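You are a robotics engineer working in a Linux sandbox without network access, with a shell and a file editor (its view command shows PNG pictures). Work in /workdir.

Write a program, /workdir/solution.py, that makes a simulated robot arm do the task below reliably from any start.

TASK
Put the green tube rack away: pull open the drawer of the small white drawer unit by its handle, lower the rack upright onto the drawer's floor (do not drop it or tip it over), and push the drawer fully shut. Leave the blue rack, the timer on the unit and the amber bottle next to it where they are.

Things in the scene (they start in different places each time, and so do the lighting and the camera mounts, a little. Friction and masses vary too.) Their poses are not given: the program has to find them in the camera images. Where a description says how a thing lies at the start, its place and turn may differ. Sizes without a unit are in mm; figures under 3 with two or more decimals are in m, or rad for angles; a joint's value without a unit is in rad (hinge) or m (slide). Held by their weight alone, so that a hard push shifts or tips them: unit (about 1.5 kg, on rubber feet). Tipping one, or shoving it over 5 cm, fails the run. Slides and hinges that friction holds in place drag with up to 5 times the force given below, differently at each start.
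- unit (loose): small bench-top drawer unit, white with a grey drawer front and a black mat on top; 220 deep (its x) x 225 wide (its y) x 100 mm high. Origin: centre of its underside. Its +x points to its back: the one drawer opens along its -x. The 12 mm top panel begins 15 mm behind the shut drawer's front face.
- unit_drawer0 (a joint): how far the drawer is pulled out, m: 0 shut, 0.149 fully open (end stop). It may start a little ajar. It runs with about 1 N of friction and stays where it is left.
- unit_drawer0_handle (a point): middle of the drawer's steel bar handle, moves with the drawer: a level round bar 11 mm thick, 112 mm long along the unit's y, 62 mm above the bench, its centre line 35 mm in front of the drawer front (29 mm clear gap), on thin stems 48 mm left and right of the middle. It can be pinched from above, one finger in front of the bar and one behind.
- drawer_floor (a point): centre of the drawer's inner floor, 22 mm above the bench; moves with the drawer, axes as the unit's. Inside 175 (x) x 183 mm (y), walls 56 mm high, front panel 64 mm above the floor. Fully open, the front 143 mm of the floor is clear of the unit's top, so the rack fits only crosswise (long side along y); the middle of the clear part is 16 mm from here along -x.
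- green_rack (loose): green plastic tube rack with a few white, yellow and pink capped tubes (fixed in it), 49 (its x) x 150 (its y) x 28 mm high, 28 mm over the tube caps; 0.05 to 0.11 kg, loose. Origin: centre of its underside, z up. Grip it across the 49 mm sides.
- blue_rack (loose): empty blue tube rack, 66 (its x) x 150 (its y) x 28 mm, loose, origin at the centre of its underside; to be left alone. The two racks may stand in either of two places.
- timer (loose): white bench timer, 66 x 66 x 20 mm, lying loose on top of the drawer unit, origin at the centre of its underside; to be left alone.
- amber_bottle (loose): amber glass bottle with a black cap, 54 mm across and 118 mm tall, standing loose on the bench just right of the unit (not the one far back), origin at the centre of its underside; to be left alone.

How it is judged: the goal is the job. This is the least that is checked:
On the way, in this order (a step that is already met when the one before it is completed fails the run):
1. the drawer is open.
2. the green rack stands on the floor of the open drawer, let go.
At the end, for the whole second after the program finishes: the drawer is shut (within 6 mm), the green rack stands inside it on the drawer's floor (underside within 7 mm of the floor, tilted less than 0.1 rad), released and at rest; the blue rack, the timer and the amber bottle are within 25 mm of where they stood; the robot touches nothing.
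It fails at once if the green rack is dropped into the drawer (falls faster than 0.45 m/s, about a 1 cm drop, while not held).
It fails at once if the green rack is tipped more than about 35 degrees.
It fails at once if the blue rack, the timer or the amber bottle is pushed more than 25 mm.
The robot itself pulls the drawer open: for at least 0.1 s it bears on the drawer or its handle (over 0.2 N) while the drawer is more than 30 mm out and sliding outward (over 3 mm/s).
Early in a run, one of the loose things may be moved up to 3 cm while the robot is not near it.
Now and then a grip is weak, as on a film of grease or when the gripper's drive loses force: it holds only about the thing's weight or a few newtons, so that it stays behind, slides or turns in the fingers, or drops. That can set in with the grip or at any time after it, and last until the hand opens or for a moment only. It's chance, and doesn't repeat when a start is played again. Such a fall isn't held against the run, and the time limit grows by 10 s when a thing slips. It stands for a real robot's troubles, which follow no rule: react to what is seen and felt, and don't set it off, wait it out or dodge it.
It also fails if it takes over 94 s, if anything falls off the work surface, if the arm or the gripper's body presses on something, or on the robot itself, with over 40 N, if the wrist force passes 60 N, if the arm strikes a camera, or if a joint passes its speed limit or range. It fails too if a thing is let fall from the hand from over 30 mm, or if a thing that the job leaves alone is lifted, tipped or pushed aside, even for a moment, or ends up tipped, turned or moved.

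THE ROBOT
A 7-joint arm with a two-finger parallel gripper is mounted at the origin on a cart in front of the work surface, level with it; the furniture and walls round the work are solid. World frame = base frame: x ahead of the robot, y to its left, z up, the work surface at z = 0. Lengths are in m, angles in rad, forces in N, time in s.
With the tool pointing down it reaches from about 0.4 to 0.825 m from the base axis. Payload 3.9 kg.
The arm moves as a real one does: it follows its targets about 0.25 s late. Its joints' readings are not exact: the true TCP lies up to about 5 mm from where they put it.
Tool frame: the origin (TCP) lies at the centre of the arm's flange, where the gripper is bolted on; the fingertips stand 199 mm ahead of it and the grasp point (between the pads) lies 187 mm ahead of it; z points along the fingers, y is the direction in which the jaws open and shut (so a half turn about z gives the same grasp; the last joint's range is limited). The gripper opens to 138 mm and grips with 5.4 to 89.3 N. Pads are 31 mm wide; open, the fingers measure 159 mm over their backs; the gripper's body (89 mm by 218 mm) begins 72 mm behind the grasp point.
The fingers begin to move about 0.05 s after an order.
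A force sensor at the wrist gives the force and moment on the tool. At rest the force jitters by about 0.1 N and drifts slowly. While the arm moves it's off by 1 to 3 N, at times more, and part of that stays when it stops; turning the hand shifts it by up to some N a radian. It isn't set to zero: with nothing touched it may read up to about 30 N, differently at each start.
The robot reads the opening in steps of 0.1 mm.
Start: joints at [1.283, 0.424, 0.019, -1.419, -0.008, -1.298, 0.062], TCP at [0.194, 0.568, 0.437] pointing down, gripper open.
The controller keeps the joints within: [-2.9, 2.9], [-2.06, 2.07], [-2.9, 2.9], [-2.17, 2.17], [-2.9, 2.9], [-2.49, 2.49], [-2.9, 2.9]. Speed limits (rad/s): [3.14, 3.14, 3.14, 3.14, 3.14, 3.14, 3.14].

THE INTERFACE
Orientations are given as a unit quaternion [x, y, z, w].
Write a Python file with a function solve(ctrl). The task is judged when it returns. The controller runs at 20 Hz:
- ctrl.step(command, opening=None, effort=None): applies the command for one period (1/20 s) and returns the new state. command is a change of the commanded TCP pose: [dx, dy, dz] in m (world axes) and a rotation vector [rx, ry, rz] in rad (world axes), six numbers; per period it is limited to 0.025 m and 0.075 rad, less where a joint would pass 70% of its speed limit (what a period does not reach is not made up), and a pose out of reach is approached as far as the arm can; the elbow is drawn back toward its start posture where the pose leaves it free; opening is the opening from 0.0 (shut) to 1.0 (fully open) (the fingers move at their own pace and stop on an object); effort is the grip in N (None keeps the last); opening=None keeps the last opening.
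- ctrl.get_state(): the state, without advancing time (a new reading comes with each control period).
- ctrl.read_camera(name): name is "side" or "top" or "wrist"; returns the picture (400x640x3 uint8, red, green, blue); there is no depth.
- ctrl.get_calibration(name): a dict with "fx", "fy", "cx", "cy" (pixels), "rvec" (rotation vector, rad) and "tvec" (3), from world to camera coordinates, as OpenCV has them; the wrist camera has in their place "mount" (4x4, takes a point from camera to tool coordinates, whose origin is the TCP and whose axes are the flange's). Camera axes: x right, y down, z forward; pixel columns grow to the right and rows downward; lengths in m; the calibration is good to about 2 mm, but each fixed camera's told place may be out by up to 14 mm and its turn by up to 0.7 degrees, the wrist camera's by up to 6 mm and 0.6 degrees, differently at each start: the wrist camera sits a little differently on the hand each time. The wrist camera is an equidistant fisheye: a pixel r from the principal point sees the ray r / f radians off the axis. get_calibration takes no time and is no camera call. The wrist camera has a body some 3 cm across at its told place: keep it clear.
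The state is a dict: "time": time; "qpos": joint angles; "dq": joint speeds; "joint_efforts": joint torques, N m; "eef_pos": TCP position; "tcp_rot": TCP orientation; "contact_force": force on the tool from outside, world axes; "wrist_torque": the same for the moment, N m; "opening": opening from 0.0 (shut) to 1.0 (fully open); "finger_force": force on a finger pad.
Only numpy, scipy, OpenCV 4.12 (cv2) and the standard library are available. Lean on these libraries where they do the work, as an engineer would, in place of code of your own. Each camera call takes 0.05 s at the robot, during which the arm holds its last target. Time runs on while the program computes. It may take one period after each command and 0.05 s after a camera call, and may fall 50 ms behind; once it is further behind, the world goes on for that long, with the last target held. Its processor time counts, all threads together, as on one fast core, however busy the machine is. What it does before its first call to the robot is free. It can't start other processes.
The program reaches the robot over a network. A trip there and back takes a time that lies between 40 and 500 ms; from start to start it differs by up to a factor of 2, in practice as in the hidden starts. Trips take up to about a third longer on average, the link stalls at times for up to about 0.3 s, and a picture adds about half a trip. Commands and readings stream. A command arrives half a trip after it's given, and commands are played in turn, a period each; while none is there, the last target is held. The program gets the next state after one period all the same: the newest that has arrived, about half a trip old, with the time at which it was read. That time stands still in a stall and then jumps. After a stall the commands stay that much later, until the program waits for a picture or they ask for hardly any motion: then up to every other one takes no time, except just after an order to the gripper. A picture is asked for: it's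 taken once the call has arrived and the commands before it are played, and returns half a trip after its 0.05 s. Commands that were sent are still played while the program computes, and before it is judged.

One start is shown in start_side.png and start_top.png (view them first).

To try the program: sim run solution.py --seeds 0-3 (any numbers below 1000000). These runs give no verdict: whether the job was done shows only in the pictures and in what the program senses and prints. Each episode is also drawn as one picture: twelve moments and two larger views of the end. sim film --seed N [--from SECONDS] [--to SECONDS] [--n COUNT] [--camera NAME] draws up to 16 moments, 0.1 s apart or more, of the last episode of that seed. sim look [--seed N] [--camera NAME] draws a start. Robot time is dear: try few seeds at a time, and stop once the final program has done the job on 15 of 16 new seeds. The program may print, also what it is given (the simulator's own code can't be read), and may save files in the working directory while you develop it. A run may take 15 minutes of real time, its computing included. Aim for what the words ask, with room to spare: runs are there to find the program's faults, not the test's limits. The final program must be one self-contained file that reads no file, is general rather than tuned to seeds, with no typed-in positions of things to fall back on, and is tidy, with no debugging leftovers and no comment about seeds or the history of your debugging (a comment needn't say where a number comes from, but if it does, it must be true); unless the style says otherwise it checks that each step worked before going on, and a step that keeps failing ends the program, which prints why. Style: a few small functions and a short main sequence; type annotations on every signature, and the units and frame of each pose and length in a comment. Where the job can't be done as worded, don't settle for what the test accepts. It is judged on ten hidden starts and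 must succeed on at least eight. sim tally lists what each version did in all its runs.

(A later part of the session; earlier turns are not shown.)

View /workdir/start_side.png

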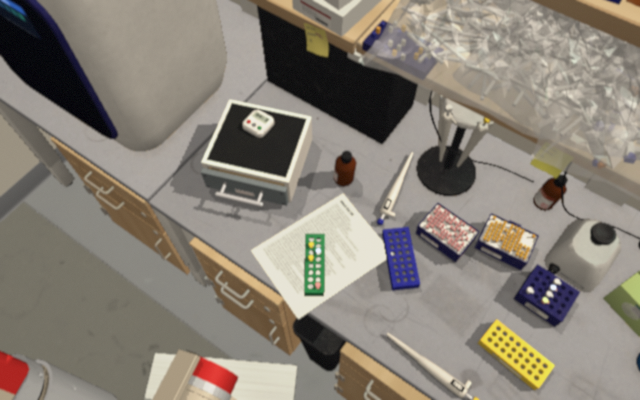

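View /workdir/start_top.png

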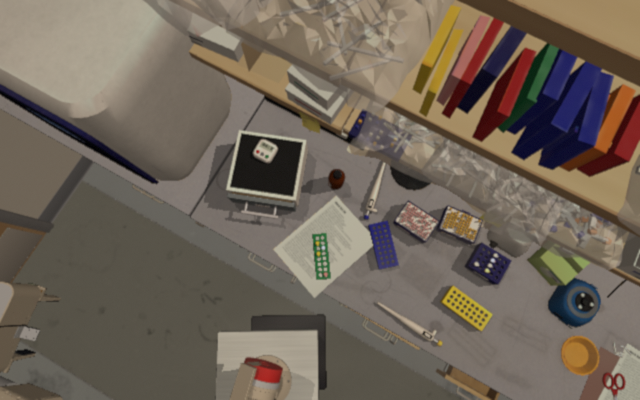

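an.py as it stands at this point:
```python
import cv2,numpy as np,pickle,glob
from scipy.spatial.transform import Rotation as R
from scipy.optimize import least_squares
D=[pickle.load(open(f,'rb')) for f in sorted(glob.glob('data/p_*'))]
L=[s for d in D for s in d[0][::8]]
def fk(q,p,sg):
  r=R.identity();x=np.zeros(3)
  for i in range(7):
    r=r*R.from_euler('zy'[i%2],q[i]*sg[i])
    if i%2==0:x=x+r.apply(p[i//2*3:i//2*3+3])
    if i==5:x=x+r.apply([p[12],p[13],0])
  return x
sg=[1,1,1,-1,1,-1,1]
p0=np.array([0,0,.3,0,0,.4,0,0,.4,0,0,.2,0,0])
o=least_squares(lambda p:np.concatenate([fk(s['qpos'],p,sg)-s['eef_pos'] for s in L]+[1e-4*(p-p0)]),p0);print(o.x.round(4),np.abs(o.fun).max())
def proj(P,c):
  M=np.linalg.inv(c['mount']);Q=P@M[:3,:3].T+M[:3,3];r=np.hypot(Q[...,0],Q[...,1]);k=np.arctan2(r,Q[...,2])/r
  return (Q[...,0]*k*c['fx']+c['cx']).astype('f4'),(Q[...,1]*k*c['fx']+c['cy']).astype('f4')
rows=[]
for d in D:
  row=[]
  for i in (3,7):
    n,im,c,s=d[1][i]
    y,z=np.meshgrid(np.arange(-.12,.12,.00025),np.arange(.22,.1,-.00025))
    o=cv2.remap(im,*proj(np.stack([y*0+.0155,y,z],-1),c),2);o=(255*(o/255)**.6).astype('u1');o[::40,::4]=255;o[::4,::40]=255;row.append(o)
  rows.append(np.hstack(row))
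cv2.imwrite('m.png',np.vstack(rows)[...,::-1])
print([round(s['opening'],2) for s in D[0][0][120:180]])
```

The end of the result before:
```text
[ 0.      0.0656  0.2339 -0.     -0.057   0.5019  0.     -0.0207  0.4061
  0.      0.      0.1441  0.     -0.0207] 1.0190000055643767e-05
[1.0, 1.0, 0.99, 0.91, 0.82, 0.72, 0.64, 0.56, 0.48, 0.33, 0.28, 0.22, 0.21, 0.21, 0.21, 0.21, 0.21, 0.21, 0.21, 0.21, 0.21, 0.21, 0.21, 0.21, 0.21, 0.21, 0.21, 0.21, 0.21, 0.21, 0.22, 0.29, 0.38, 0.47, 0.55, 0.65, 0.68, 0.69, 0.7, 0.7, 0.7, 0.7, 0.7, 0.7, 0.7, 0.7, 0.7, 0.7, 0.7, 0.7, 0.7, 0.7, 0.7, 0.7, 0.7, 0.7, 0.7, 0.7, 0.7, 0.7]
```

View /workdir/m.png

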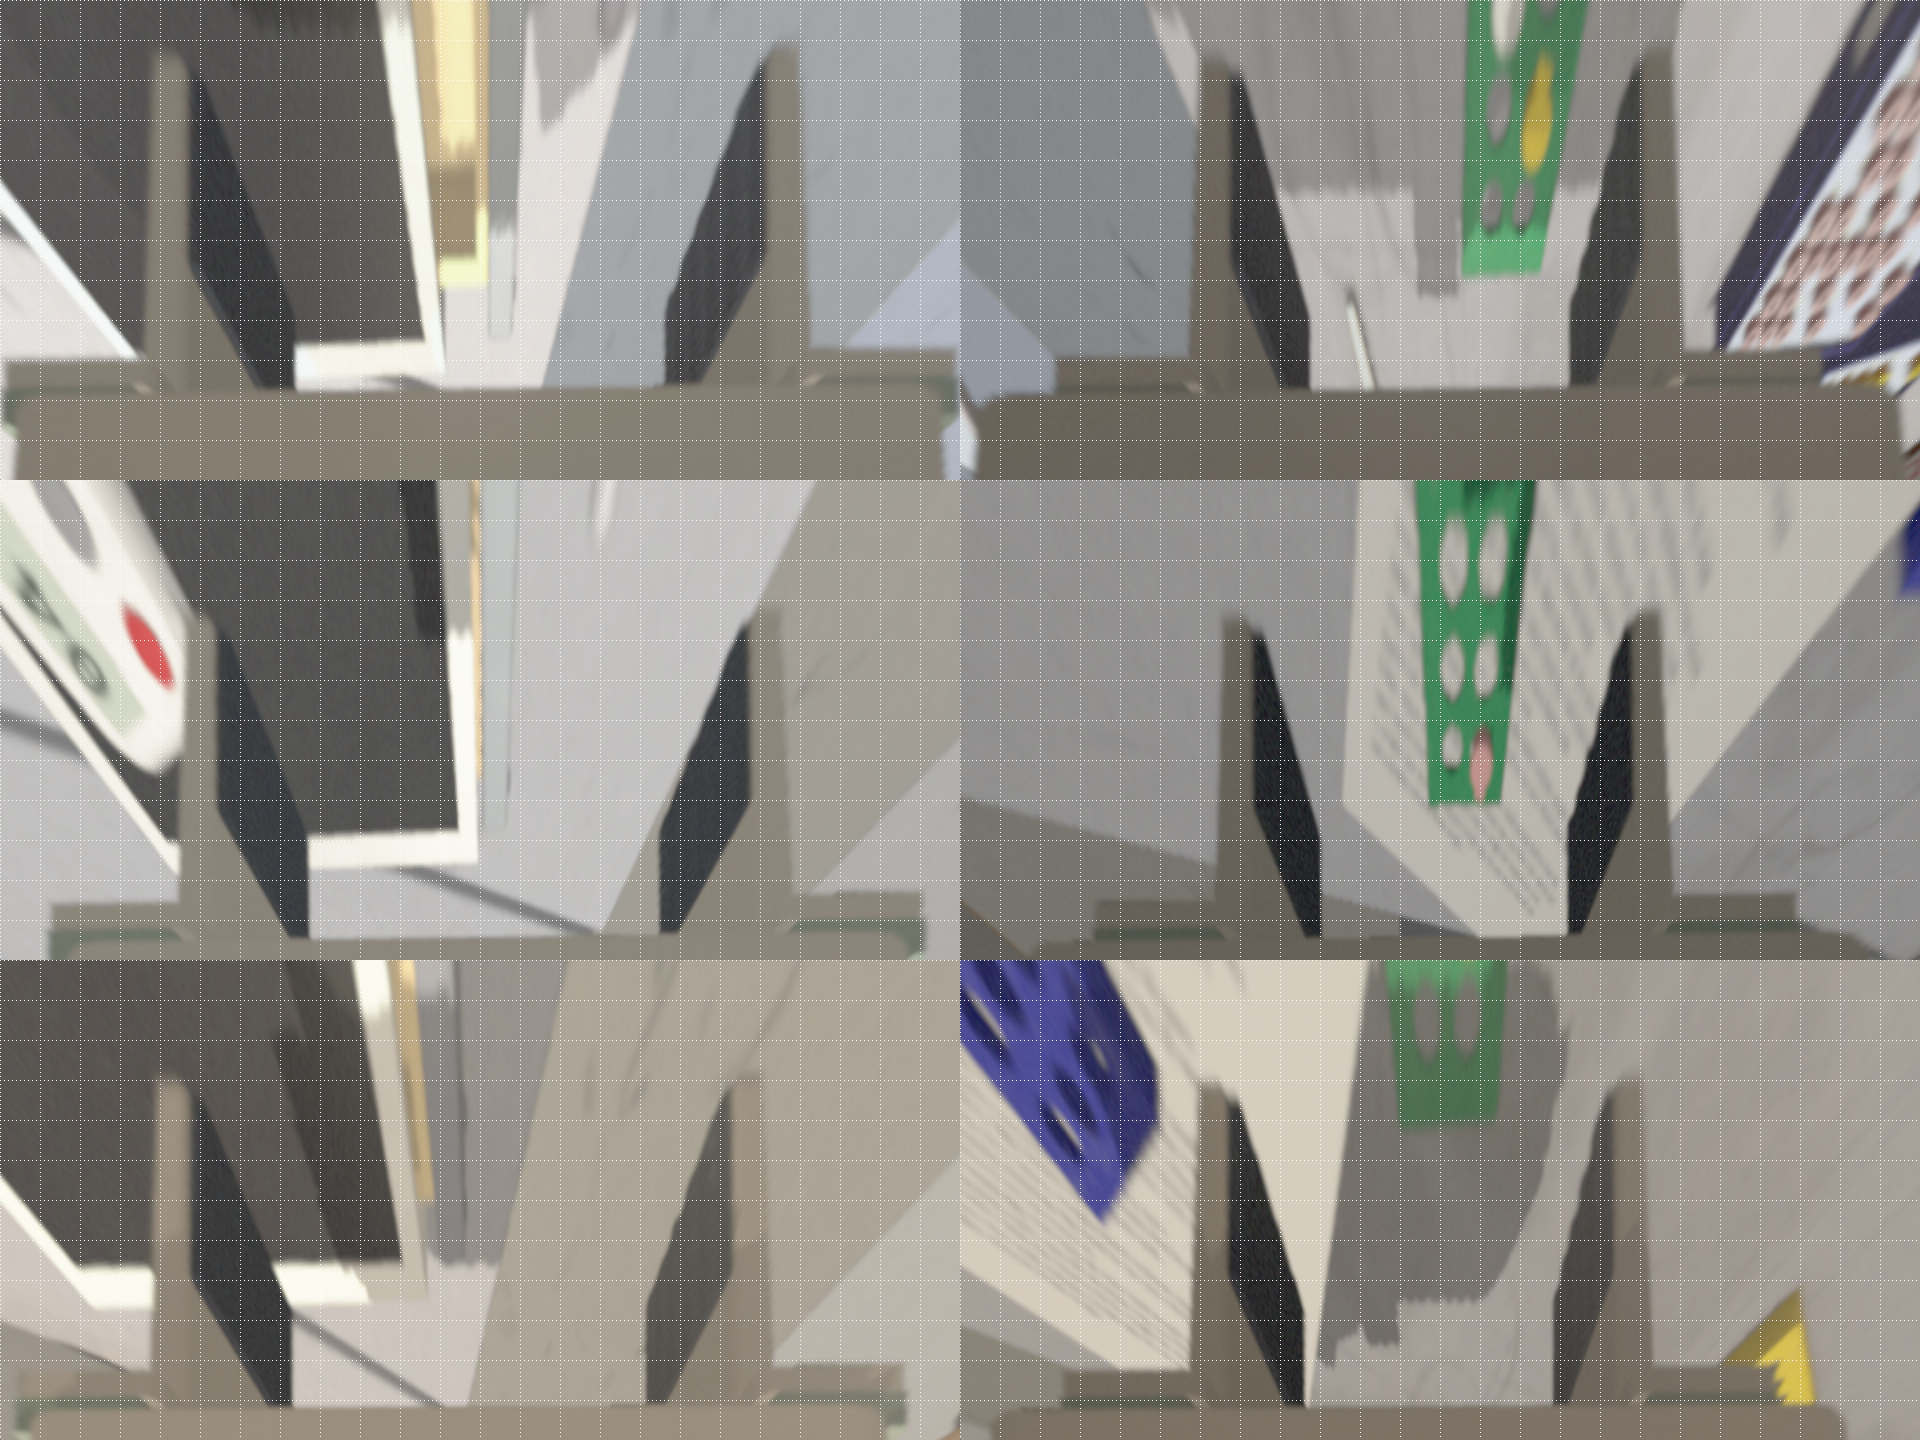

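```bash
cd /workdir; cat > solution.py <<'E'
"""Put the green tube rack away in the drawer unit.

Lengths are in m, angles in rad, forces in N. A pose takes points from its own frame to the world
(base) frame unless a comment says otherwise. Frames:
  unit  on the bench under the middle of the top panel's front edge; x to the unit's back, z up
  rack  centre of the rack's underside; x along its long side, z up
  hand  the grasp point; x to the wrist camera's side, y along the jaws' travel, z to the flange
"""
from typing import Any, Callable, NamedTuple, Optional

import cv2
import numpy as np
from numpy.typing import ArrayLike
from scipy.optimize import least_squares
from scipy.spatial.transform import RigidTransform as Pose, Rotation

# Drawer unit: m, unit frame, drawer shut.
TOP_Z = 0.100
TOP_HALF = np.array([0.1025, 0.1125])
TOP_CENTRE = np.array([0.1025, 0.0])
MAT_HALF = np.array([0.0905, 0.1005])
PANEL_Z, PANEL_BACK_X = 0.086, -0.001
HANDLE_X, HANDLE_Z, BAR = -0.050, 0.062, 0.011
FLOOR_Z, FLOOR_FRONT_X, FLOOR_HALF_Y = 0.022, 0.006, 0.0915
PULL_TO, OPEN_ENOUGH, SHUT_ENOUGH = 0.146, 0.135, 0.004

# Rack: m, rack frame.
RACK = np.array([0.150, 0.049, 0.028])
GRIP_Z = 0.023

# Robot: m; the hand's measures are in the hand frame.
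GRASP_TO_TCP, GRASP_TO_WRIST = 0.187, 0.331
STROKE, FINGER, PAD = 0.138, 0.010, 0.031
BODY_HALF = np.array([0.0445, 0.109])
HANDLE_GAP, RACK_GAP = 0.028, 0.070
SHOULDER = np.array([0.0, 0.0, 0.234])  # world frame
MIN_REACH = 0.442  # shoulder to wrist, a little short of the elbow's limit
TCP_IN_HAND = Pose.from_components([0, 0, GRASP_TO_TCP], Rotation.from_euler("x", np.pi))

CARRY_Z = 0.155  # m, world: hand height at which a held rack clears everything on the bench
PERIOD = 0.05  # s
TRIES = 4

# OpenCV HSV ranges.
GREEN = ((52, 95, 18), (88, 255, 255))
BLUE = ((108, 110, 20), (135, 255, 255))
AMBER = ((0, 120, 14), (14, 255, 150))


class Failure(Exception):
    """A step of the job could not be done."""


class View(NamedTuple):
    """A picture and the pose (m, world) of the camera that took it."""
    image: np.ndarray
    calibration: dict
    camera: Pose


# ---------------------------------------------------------------- geometry

def at(x: float = 0.0, y: float = 0.0, z: float = 0.0, yaw: float = 0.0, pitch: float = 0.0) -> Pose:
    """A pose (m, rad) in the frame of whatever it is multiplied onto."""
    return Pose.from_components([x, y, z], Rotation.from_euler("ZY", [yaw, pitch]))


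def yaw_of(pose: Pose) -> float:
    """Heading (rad) of a pose's x axis in its parent frame."""
    x_axis = pose.rotation.apply([1, 0, 0])
    return float(np.arctan2(x_axis[1], x_axis[0]))


def at_height(pose: Pose, z: float) -> Pose:
    """The pose moved straight up or down to z (m, world)."""
    return at(z=z - pose.translation[2]) * pose


def grid(xs: ArrayLike, ys: ArrayLike, z: float) -> np.ndarray:
    """Level points (m, any frame); x runs along the columns and y along the rows."""
    return np.stack(np.broadcast_arrays(*np.meshgrid(xs, ys), z), axis=-1)


def box_distance(points: np.ndarray, half: ArrayLike) -> np.ndarray:
    """Signed distance (m), in plan, of points from a rectangle centred in their frame."""
    excess = np.abs(points[:, :2]) - half
    return np.linalg.norm(np.maximum(excess, 0), axis=1) + np.minimum(excess.max(axis=1), 0)


def within_reach(hand: Pose) -> Pose:
    """Lean the hand (world) about its grasp point where the wrist would come too near the base."""
    x, y, _ = hand.translation
    axis = np.array([-y, x, 0]) / np.hypot(x, y)
    for _ in range(5):
        short = MIN_REACH - np.linalg.norm(hand.apply([0, 0, GRASP_TO_WRIST]) - SHOULDER)
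        if short <= 0:
            break
        lean = Rotation.from_rotvec(axis * short / GRASP_TO_WRIST)
        hand = Pose.from_components(hand.translation, lean * hand.rotation)
    return hand


# ---------------------------------------------------------------- robot

class Arm:
    """Smooth, guarded moves of the hand frame, the gripper and the cameras."""

    def __init__(self, ctrl: Any) -> None:
        self.ctrl = ctrl
        self.target = self.hand()  # commanded hand pose, world
        self.mount = TCP_IN_HAND * Pose.from_matrix(ctrl.get_calibration("wrist")["mount"])  # hand frame

    def hand(self) -> Pose:
        """Measured hand pose (m, world)."""
        state = self.ctrl.get_state()
        tcp = Pose.from_components(state["eef_pos"], Rotation.from_quat(state["tcp_rot"]))
        return tcp * TCP_IN_HAND.inv()

    def gap(self) -> float:
        """Measured distance (m) between the pads."""
        return self.ctrl.get_state()["opening"] * STROKE

    def feeler(self, direction: ArrayLike, limit: float) -> Callable[[], bool]:
        """A test for the force along a direction (world) having grown by limit (N) since now."""
        zero = np.array(self.ctrl.get_state()["contact_force"])
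        return lambda: (self.ctrl.get_state()["contact_force"] - zero) @ direction > limit

    def command(self, hand: Pose) -> None:
        """Command a hand pose (m, world) for one period."""
        old, new = self.target * TCP_IN_HAND, hand * TCP_IN_HAND
        turn = (new.rotation * old.rotation.inv()).as_rotvec()
        self.ctrl.step(np.r_[new.translation - old.translation, turn])
        self.target = hand

    def wait(self, seconds: float) -> None:
        for _ in range(round(seconds / PERIOD)):
            self.command(self.target)

    def move(self, goal: Pose, speed: float = 0.22, stop: Optional[Callable[[], bool]] = None) -> bool:
        """Go straight to goal (m, world) at a mean speed (m/s). False if stop() cut the move short."""
        start = self.target
        shift = goal.translation - start.translation
        turn = (goal.rotation * start.rotation.inv()).as_rotvec()
        swing = np.angle(complex(*goal.translation[:2]) / complex(*start.translation[:2]))
        seconds = max(np.linalg.norm(shift) / speed, np.linalg.norm(turn) / 0.85,
                      abs(turn[2] - swing) / 1.1, 0.3)
        shares = 0.5 - 0.5 * np.cos(np.linspace(0, np.pi, round(seconds / PERIOD) + 1)[1:])
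        for share in np.r_[shares, np.ones(8 if stop else 0)]:  # keep watch while the arm catches up
            self.command(within_reach(Pose.from_components(
                start.translation + share * shift, Rotation.from_rotvec(share * turn) * start.rotation)))
            if stop and stop():
                lead = self.target.translation - self.hand().translation
                periods = int(np.linalg.norm(lead) / 0.02) + 1
                for _ in range(periods):
                    self.command(at(*(-lead / periods)) * self.target)
                return False
        return True

    def arrive(self, goal: Pose) -> None:
        """Come to rest at goal (m, world) in free space, making up any shortfall."""
        for _ in range(TRIES):
            self.move(goal)
            self.wait(0.7)
            for _ in range(10):
                if np.linalg.norm(self.hand().translation - goal.translation) < 0.003:
                    return
                self.wait(PERIOD)
            self.target = self.hand()
        raise Failure(f"the hand does not reach {goal.translation.round(3)}")

    def grip(self, gap: float, effort: float = 20.0) -> float:
        """Drive the pads toward a gap (m) with an effort (N); returns the gap they stop at."""
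        self.ctrl.step(np.zeros(6), gap / STROKE, effort)
        self.wait(0.3)
        for _ in range(10):
            before, then = self.gap(), self.ctrl.get_state()["time"]
            self.wait(0.15)
            state = self.ctrl.get_state()
            ended = abs(self.gap() - gap) < 0.002 or state["finger_force"] > 0.2
            if ended and state["time"] > then + 0.1 and abs(self.gap() - before) < 0.0003:
                break
        return self.gap()

    def look(self, name: str = "wrist") -> View:
        image, calibration = self.ctrl.read_camera(name), self.ctrl.get_calibration(name)
        if name == "wrist":
            return View(image, calibration, self.hand() * self.mount)
        to_camera = Pose.from_components(calibration["tvec"], Rotation.from_rotvec(calibration["rvec"]))
        return View(image, calibration, to_camera.inv())


# ---------------------------------------------------------------- vision

def sample(view: View, frame: Pose, points: np.ndarray) -> np.ndarray:
    """The colours seen at a 2-D array of points (m, in frame); black outside the picture."""
    x, y, z = (view.camera.inv() * frame).apply(points.reshape(-1, 3)).T
    lens, radius = view.calibration, np.hypot(x, y) + 1e-12
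    scale = np.arctan2(radius, z) / radius if "mount" in lens else 1 / z
    pixels = np.c_[lens["fx"] * x * scale + lens["cx"], lens["fy"] * y * scale + lens["cy"]]
    return cv2.remap(view.image, np.float32(pixels.reshape(*points.shape[:2], 2)), None, cv2.INTER_LINEAR)


def plan_grid(view: View, z: float, step: float) -> np.ndarray:
    """Points (m, world) at height z: round the wrist camera, or over the arm's working area."""
    if "mount" in view.calibration:
        span = np.arange(-0.25, 0.25, step)
        return grid(view.camera.translation[0] + span, view.camera.translation[1] + span, z)
    return grid(np.arange(0.1, 1.0, step), np.arange(-0.75, 0.5, step), z)


def blobs(view: View, colour: tuple, z: float) -> list[np.ndarray]:
    """Outlines (m, world) of the sizeable patches of a colour, taken to lie at height z."""
    step = 0.001 if "mount" in view.calibration else 0.002
    points = plan_grid(view, z, step)
    mask = cv2.inRange(cv2.cvtColor(sample(view, at(), points), cv2.COLOR_RGB2HSV), *colour)
    mask = cv2.morphologyEx(cv2.medianBlur(mask, 3), cv2.MORPH_CLOSE, np.ones((5, 5), np.uint8))
    contours, _ = cv2.findContours(mask, cv2.RETR_EXTERNAL, cv2.CHAIN_APPROX_NONE)
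    return [points[c[:, 0, 1], c[:, 0, 0]] for c in contours if cv2.contourArea(c) * step ** 2 > 6e-4]


def find_rack(view: View, z: float, tolerance: float) -> Optional[Pose]:
    """Pose (world) of the green rack standing at height z, if a patch has its size within tolerance (m)."""
    best = None
    for outline in blobs(view, GREEN, z + RACK[2]):
        (x, y), size, degrees = cv2.minAreaRect(np.float32(outline[:, :2]))
        misfit = np.abs(np.sort(size)[::-1] - RACK[:2]).max()
        if misfit < tolerance:
            yaw = np.radians(degrees) + (np.pi / 2 if size[0] < size[1] else 0)
            lowest = np.arctan2(y, x) - 2.2  # keeps the last joint in range and the turn to the drawer short
            tolerance, best = misfit, at(x, y, z, lowest + (yaw - lowest) % np.pi)
    return best


def spot_unit(view: View) -> Pose:
    """Rough pose (m, world) of the unit, facing the robot, from its black mat in a white border."""
    step = 0.003
    points = plan_grid(view, TOP_Z, step)
    plan = np.sqrt(np.float32(sample(view, at(), points).min(axis=2)))
    span = np.arange(-50, 51) * step
    found = []
    for yaw in np.radians(np.arange(-44, 45, 2)):
        local = at(yaw=-yaw).apply(grid(span, span, 0).reshape(-1, 3))
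        mat = box_distance(local, MAT_HALF)
        white, black = (mat > 0) & (box_distance(local, TOP_HALF) < 0), (mat < 0) & (mat > -0.02)
        template = np.float32(white / white.sum() - black / black.sum()).reshape(len(span), -1)
        _, score, _, (column, row) = cv2.minMaxLoc(cv2.filter2D(plan, -1, template))
        found.append((score, *points[row, column, :2], yaw))
    score, x, y, yaw = max(found)
    if score < 3:
        raise Failure("the drawer unit is not to be seen")
    return at(x, y, 0, yaw) * at(*-TOP_CENTRE)


def mat_edge_rays(view: View, unit: Pose) -> np.ndarray:
    """Rays (camera frame) to the mat's edge, sought near where a rough unit pose (world) puts it."""
    rays = []
    for side in range(4):
        frame = unit * at(*TOP_CENTRE, yaw=side * np.pi / 2)
        across = MAT_HALF[side % 2] + np.arange(-0.010, 0.010, 0.00025)
        points = grid(across, np.linspace(-0.08, 0.08, 25), TOP_Z)
        rise = cv2.Sobel(np.float32(sample(view, frame, points).mean(axis=2)), -1, 1, 0, ksize=1)
        rise = cv2.GaussianBlur(rise, (13, 1), 0)
        edge = points[np.arange(len(points)), rise.argmax(axis=1)]
        rays.append((view.camera.inv() * frame).apply(edge)[rise.max(axis=1) > 6])
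    return np.vstack(rays)


def fit_unit(views: list[View]) -> tuple[Pose, Pose]:
    """The unit's pose (m, world) and the wrist mount's error (m, camera frame) from the mat's edges.

    The error shows only between views with the hand turned; from one view it stays near zero.
    """
    rough = [spot_unit(view) for view in views]
    rays = [mat_edge_rays(view, unit) for view, unit in zip(views, rough)]

    def unpack(p: np.ndarray) -> tuple[Pose, Pose]:
        return rough[-1] * at(p[0], p[1], 0, p[2]), Pose.from_components(p[3:6], Rotation.from_rotvec(p[6:]))

    def residuals(p: np.ndarray) -> np.ndarray:
        unit, error = unpack(p)
        parts = [p[3:6] * 0.1, p[6:] * 0.1]
        for view, ray in zip(views, rays):
            camera = (unit * at(*TOP_CENTRE, TOP_Z)).inv() * view.camera * error
            ray = camera.rotation.apply(ray)
            parts.append(box_distance(camera.translation - ray * camera.translation[2] / ray[:, 2:], MAT_HALF))
        return np.concatenate(parts)

    first = least_squares(residuals, np.zeros(9), loss="soft_l1", f_scale=0.001)
    return unpack(least_squares(residuals, first.x, loss="cauchy", f_scale=0.001).x)


def drawer_travel(view: View, unit: Pose) -> float:
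    """How far (m) the drawer is out: the length of wooden inside that shows behind its grey front."""
    xs = np.arange(0.008, -0.17, -0.0005)  # unit frame, from the white border outward
    colours = sample(view, unit, grid(xs, np.linspace(-0.07, 0.04, 40), PANEL_Z)) + 1.0
    warmth = np.median(np.log(colours[..., 0] / colours[..., 2]), axis=0)
    wood = warmth > np.median(warmth[:8]) + 0.22
    begin = wood.argmax()
    if not wood.any() or xs[begin] < -0.012:
        return 0.0
    return float(PANEL_BACK_X - xs[begin + np.append(wood[begin:-1], False).argmin()])


def plan_grip(view: View, rack: Pose, unit: Pose, travel: float) -> Pose:
    """The hand pose (m, rack frame) nearest the rack's middle that keeps clear of its neighbours."""
    across = np.linspace(-TOP_HALF[1], TOP_HALF[1], 46)
    along = np.r_[np.linspace(0, 2 * TOP_HALF[0], 42), -travel - 0.007]  # top panel and drawer front
    tall = unit.apply(grid(along, across, 0).reshape(-1, 3))
    for outline in blobs(view, AMBER, 0.055):
        centre, _, _ = cv2.minAreaRect(np.float32(outline[:, :2]))
        ring = Rotation.from_euler("z", np.linspace(0, 2 * np.pi, 24)).apply([0.027, 0, 0])
        tall = np.vstack([tall, ring + [*centre, 0]])
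    low = np.vstack([tall, *blobs(view, BLUE, RACK[2])])

    def clearance(offset: float) -> float:
        to_hand = (rack * at(offset)).inv()
        return min(box_distance(to_hand.apply(tall), BODY_HALF - 0.025).min() - 0.025,
                   box_distance(to_hand.apply(low), [PAD / 2, RACK_GAP / 2 + FINGER]).min())

    offset = max(np.linspace(-0.06, 0.06, 25), key=lambda x: min(clearance(x), 0.012) - 0.05 * abs(x))
    print("DBG grip", offset, clearance(offset), clearance(0))
    return at(offset, 0, GRIP_Z)


# ---------------------------------------------------------------- steps

def over_drawer(unit: Pose, x: float, z: float, y: float = 0.0) -> Pose:
    """Hand pose (world) at a point (m, unit frame) with the jaws opening along the drawer's run."""
    return unit * at(x, y, z, -np.pi / 2)


def survey(arm: Arm) -> Pose:
    """Find the unit (m, world) and correct the wrist camera's mount from two views of it."""
    unit = spot_unit(arm.look("top"))
    for _ in range(TRIES):
        arm.arrive(unit * at(0.0, 0, 0.26))
        first = arm.look()
        arm.arrive(over_drawer(spot_unit(first), -0.01, 0.24, 0.06))
        unit, error = fit_unit([first, arm.look()])
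        print("DBG mount", error.translation.round(4), error.rotation.as_rotvec().round(4))
        if np.linalg.norm(error.translation[:2]) < 0.011:  # more means that the unit has moved meanwhile
            arm.mount = arm.mount * error
            return unit
    raise Failure("the views of the drawer unit do not agree")


def inspect(arm: Arm, unit: Pose) -> tuple[Pose, float, View]:
    """Look down on the drawer: the unit's pose (m, world), the drawer's travel (m) and the view."""
    arm.arrive(over_drawer(unit, -0.01, 0.24, 0.06))
    view = arm.look()
    unit, _ = fit_unit([view])
    print("DBG inspect", arm.ctrl.get_state()["time"], unit.translation.round(4), round(yaw_of(unit), 3), drawer_travel(view, unit))
    return unit, drawer_travel(view, unit), view


def open_drawer(arm: Arm, unit: Pose) -> tuple[Pose, float]:
    """Pull the drawer open by its handle; returns the unit's pose (m, world) and the travel (m)."""
    unit, travel, _ = inspect(arm, unit)
    for _ in range(TRIES):
        handle = over_drawer(unit, HANDLE_X - travel, HANDLE_Z - 0.002)
        arm.grip(HANDLE_GAP)
        arm.arrive(at_height(handle, 0.11))
        if arm.move(handle, 0.05, arm.feeler([0, 0, 1], 8)) and abs(arm.grip(0, 15) - BAR) < 0.004:
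            end_stop = arm.feeler(unit.rotation.apply([1, 0, 0]), 14)
            arm.move(over_drawer(unit, HANDLE_X - PULL_TO, HANDLE_Z - 0.002), 0.05, end_stop)
        arm.grip(HANDLE_GAP - 0.004)
        arm.move(arm.target * at(z=0.07), 0.1)
        unit, travel, _ = inspect(arm, unit)
        if travel > OPEN_ENOUGH:
            return unit, travel
    raise Failure("the drawer does not open")


def in_drawer(rack: Pose, unit: Pose, travel: float) -> bool:
    """Whether all of the rack (world) is over the floor of the drawer, which is out by travel (m)."""
    corners = (unit.inv() * rack).apply(grid([-0.5, 0.5], [-0.5, 0.5], 0).reshape(-1, 3) * RACK)
    return bool(corners[:, 0].min() > -travel and np.abs(corners[:, 1]).max() < FLOOR_HALF_Y + 0.005)


def locate_rack(arm: Arm, guess: Pose, unit: Pose, travel: float) -> tuple[Pose, View]:
    """Bring the wrist camera over the rack, starting at a guess (m, world); its pose and the view."""
    for _ in range(TRIES):
        arm.arrive(at_height(guess * at(-0.05), 0.2))
        view = arm.look()
        rack = find_rack(view, FLOOR_Z, 0.01)
        if rack is not None and in_drawer(rack, unit, travel):
            return rack, view
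        rack = find_rack(view, 0, 0.01)
        if rack is not None and np.linalg.norm((rack.translation - guess.translation)[:2]) < 0.035:
            return rack, view
        for name in ("wrist", "top", "side"):
            rack = find_rack(arm.look(name), 0, 0.07)
            if rack is not None:
                guess = rack
                break
    raise Failure("the green rack is not seen standing on the bench or in the drawer")


def set_down(arm: Arm, hand: Pose) -> bool:
    """Lower the held rack until it stands, with the hand due at a pose (m, world); let go if so."""
    blocked, touching = arm.feeler([0, 0, 1], 14), arm.feeler([0, 0, 1], 4)

    def landed() -> bool:
        return touching() and arm.hand().translation[2] < hand.translation[2] + 0.005

    if arm.move(at(z=0.016) * hand, 0.07, blocked):
        arm.move(at(z=-0.01) * hand, 0.012, lambda: landed() or blocked())
    print("DBG set down", arm.hand().translation - hand.translation)
    if arm.hand().translation[2] > hand.translation[2] + 0.02:
        return False
    arm.grip(RACK_GAP)
    return True


def transfer(arm: Arm, rack: Pose, grip: Pose, goal: Pose) -> Pose:
    """Try to carry the rack to goal (m, world) by a grip (rack frame); returns where to look for it."""
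    def lost() -> bool:
        return arm.gap() < RACK[1] - 0.008

    arm.grip(RACK_GAP)
    arm.move(at_height(rack * grip, CARRY_Z))
    arm.arrive(at(z=0.045) * rack * grip)
    if not arm.move(rack * grip, 0.045, arm.feeler([0, 0, 1], 7)) or abs(arm.grip(0, 30) - RACK[1]) > 0.005:
        arm.grip(RACK_GAP)
        return rack
    up = (rack.inv() * arm.target).rotation.apply([0, 0, 1])
    grip = grip * at(pitch=np.arctan2(up[0], up[2]))  # a lean about the jaws' axis stays in the grip
    for waypoint in (rack, goal):
        if not arm.move(at_height(waypoint * grip, CARRY_Z), 0.15, lost):
            fallen = arm.hand() * grip.inv()
            return at(*fallen.translation[:2], 0, yaw_of(fallen))
    arm.arrive(at_height(goal * grip, CARRY_Z - 0.02))
    if lost() or set_down(arm, goal * grip):
        return goal
    arm.move(at_height(goal * grip, CARRY_Z))
    arm.arrive(at_height(rack * grip, CARRY_Z))
    if not set_down(arm, rack * grip):
        raise Failure("the rack can be set down neither in the drawer nor on the bench")
    return rack


def stow_rack(arm: Arm, guess: Pose, unit: Pose, travel: float) -> None:
    """Stand the rack, last seen at guess (m, world), crosswise in the middle of the open drawer."""
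    goal = over_drawer(unit, (FLOOR_FRONT_X - travel) / 2, FLOOR_Z)
    rack, view = locate_rack(arm, guess, unit, travel)
    for _ in range(TRIES):
        print("DBG rack", arm.ctrl.get_state()["time"], rack.translation.round(4), yaw_of(rack))
        guess = transfer(arm, rack, plan_grip(view, rack, unit, travel), goal)
        arm.move(at_height(arm.target, CARRY_Z), 0.12)
        rack, view = locate_rack(arm, guess, unit, travel)
        print("DBG placed", (goal.inv() * rack).translation.round(4), yaw_of(goal.inv() * rack))
        if in_drawer(rack, unit, travel):
            return
    raise Failure("the green rack could not be brought into the drawer")


def shut_drawer(arm: Arm, unit: Pose, travel: float) -> None:
    """Push the drawer, out by travel (m), shut with the closed fingers against its handle."""
    contact_x = HANDLE_X - BAR / 2 - FINGER  # m, unit frame: the hand touching the shut drawer's handle
    arm.grip(0)
    for _ in range(TRIES):
        start = over_drawer(unit, contact_x - travel - 0.014, HANDLE_Z - 0.005)
        arm.arrive(at_height(start, 0.12))
        if arm.move(start, 0.07, arm.feeler([0, 0, 1], 8)):
            inward = unit.rotation.apply([1, 0, 0])
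            jammed, home = arm.feeler(-inward, 14), arm.feeler(-inward, 9)
            if arm.move(over_drawer(unit, contact_x - 0.01, HANDLE_Z - 0.005), 0.055, jammed):
                arm.move(over_drawer(unit, contact_x + 0.008, HANDLE_Z - 0.005), 0.012, home)
            print("DBG pushed", (unit.inv() * arm.hand()).translation[0] - contact_x)
            arm.move(at(*(-0.015 * inward)) * arm.target, 0.05)
        arm.move(at_height(arm.target, CARRY_Z))
        unit, travel, _ = inspect(arm, unit)
        if travel < SHUT_ENOUGH:
            return
    raise Failure("the drawer does not shut")


def solve(ctrl: Any) -> None:
    arm = Arm(ctrl)
    try:
        rack = find_rack(arm.look("top"), 0, 0.03)
        if rack is None:
            raise Failure("the green rack is not to be seen")
        unit, travel = open_drawer(arm, survey(arm))
        stow_rack(arm, rack, unit, travel)
        shut_drawer(arm, unit, travel)
        print("Done: the green rack is in the drawer and the drawer is shut.")
    except Failure as failure:
        print(f"Stopped: {failure}.")
E
cat > an.py <<'E'
from solution import *
import pickle,glob,time
def mk(sh,err=at()):
    n,im,c,s=sh
    if n=='wrist': return View(im,c,Pose.from_components(s['eef_pos'],Rotation.from_quat(s['tcp_rot']))*Pose.from_matrix(c['mount'])*err)
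    return View(im,c,Pose.from_components(c['tvec'],Rotation.from_rotvec(c['rvec'])).inv())
def f(p): return None if p is None else (p.translation.round(4),round(yaw_of(p),3))
if __name__=='__main__':
  rows=[]
  for fn in sorted(glob.glob('data/p_*')):
    sh=pickle.load(open(fn,'rb'))[1]
    t=time.process_time();print('top',f(spot_unit(mk(sh[0]))),f(find_rack(mk(sh[0]),0,.03)),time.process_time()-t)
    t=time.process_time();u,e=fit_unit([mk(sh[2]),mk(sh[3])]);print(f(u),e.translation.round(4),e.rotation.as_rotvec().round(4),time.process_time()-t)
    v=mk(sh[3],e);u2,e2=fit_unit([v]);print(f(u2),e2.translation.round(4),[drawer_travel(mk(sh[i],e),u) for i in (2,3,4)])
    print([f(find_rack(mk(sh[i],e),0,.01)) for i in (7,8)],[cv2.minAreaRect(np.float32(b[:,:2]))[1] for b in blobs(mk(sh[7],e),GREEN,.028)])
    tr=drawer_travel(v,u);row=[]
    for z,xs in ((.1,[0,.012]),(.086,[-tr-.001,-tr-.015]),(.062,[-tr-.0445,-tr-.0555])):
        o=sample(v,u,grid(np.arange(-.11,.04,.00025),np.arange(-.13,0,.00025),z))
        for x in xs:o[::6,int((x+.11)/.00025)]=(255,0,0)
        row.append(o)
    rows.append(np.hstack(row))
  cv2.imwrite('m.png',np.vstack(rows)[...,::-1])
  cv2.imwrite('m2.png',cv2.resize(np.vstack([np.hstack([sh[0][1],sh[1][1]]),np.hstack([sh[5][1],sh[6][1]])]),None,fx=1.5,fy=1.5)[...,::-1])
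E
python3 an.py
```

View /workdir/m.png

View /workdir/m2.png

```text
top (array([0.5295, 0.0613, 0.    ]), -0.279) (array([ 0.3325, -0.3313,  0.    ]), -2.251) 0.336205686
(array([0.5389, 0.0647, 0.    ]), -0.273) [0.0012 0.0021 0.002 ] [0.0028 0.0017 0.0003] 0.4438340920000001
(array([0.5384, 0.0644, 0.    ]), -0.273) [-0.      0.0001 -0.0003] [0.02550000000000003, 0.02600000000000003, 0.02450000000000003]
[(array([ 0.3668, -0.3444,  0.    ]), -2.238), None] [(0.14512747526168823, 0.045923877507448196)]
top (array([0.6025, 0.0287, 0.    ]), -0.314) (array([ 0.4679, -0.1073,  0.    ]), -0.335) 0.29753457400000016
(array([0.5885, 0.0335, 0.    ]), -0.288) [-0.0011 -0.0031  0.0073] [0.0019 0.0059 0.0011] 0.4633154049999999
(array([0.5877, 0.0327, 0.    ]), -0.288) [ 0.      0.0001 -0.0005] [0.0, 0.0015000000000000091, 0.0010000000000000087]
[(array([ 0.4656, -0.1209,  0.    ]), -0.329), (array([ 0.466 , -0.1215,  0.    ]), -0.327)] [(0.0457528680562973, 0.14563730359077454)]
top (array([0.5021, 0.0587, 0.    ]), -0.105) (array([ 0.416 , -0.3595,  0.    ]), -0.154) 0.3113356880000002
(array([0.5119, 0.0455, 0.    ]), -0.102) [ 0.0044 -0.0038  0.0065] [0.0046 0.0066 0.0011] 0.4654586779999996
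(array([0.512 , 0.0456, 0.    ]), -0.102) [-0.     -0.      0.0001] [0.006500000000000014, 0.007000000000000014, 0.008500000000000014]
[(array([ 0.4564, -0.3686,  0.    ]), -0.144), (array([ 0.4564, -0.3686,  0.    ]), -0.142)] [(0.045646943151950836, 0.14458759129047394)]
```

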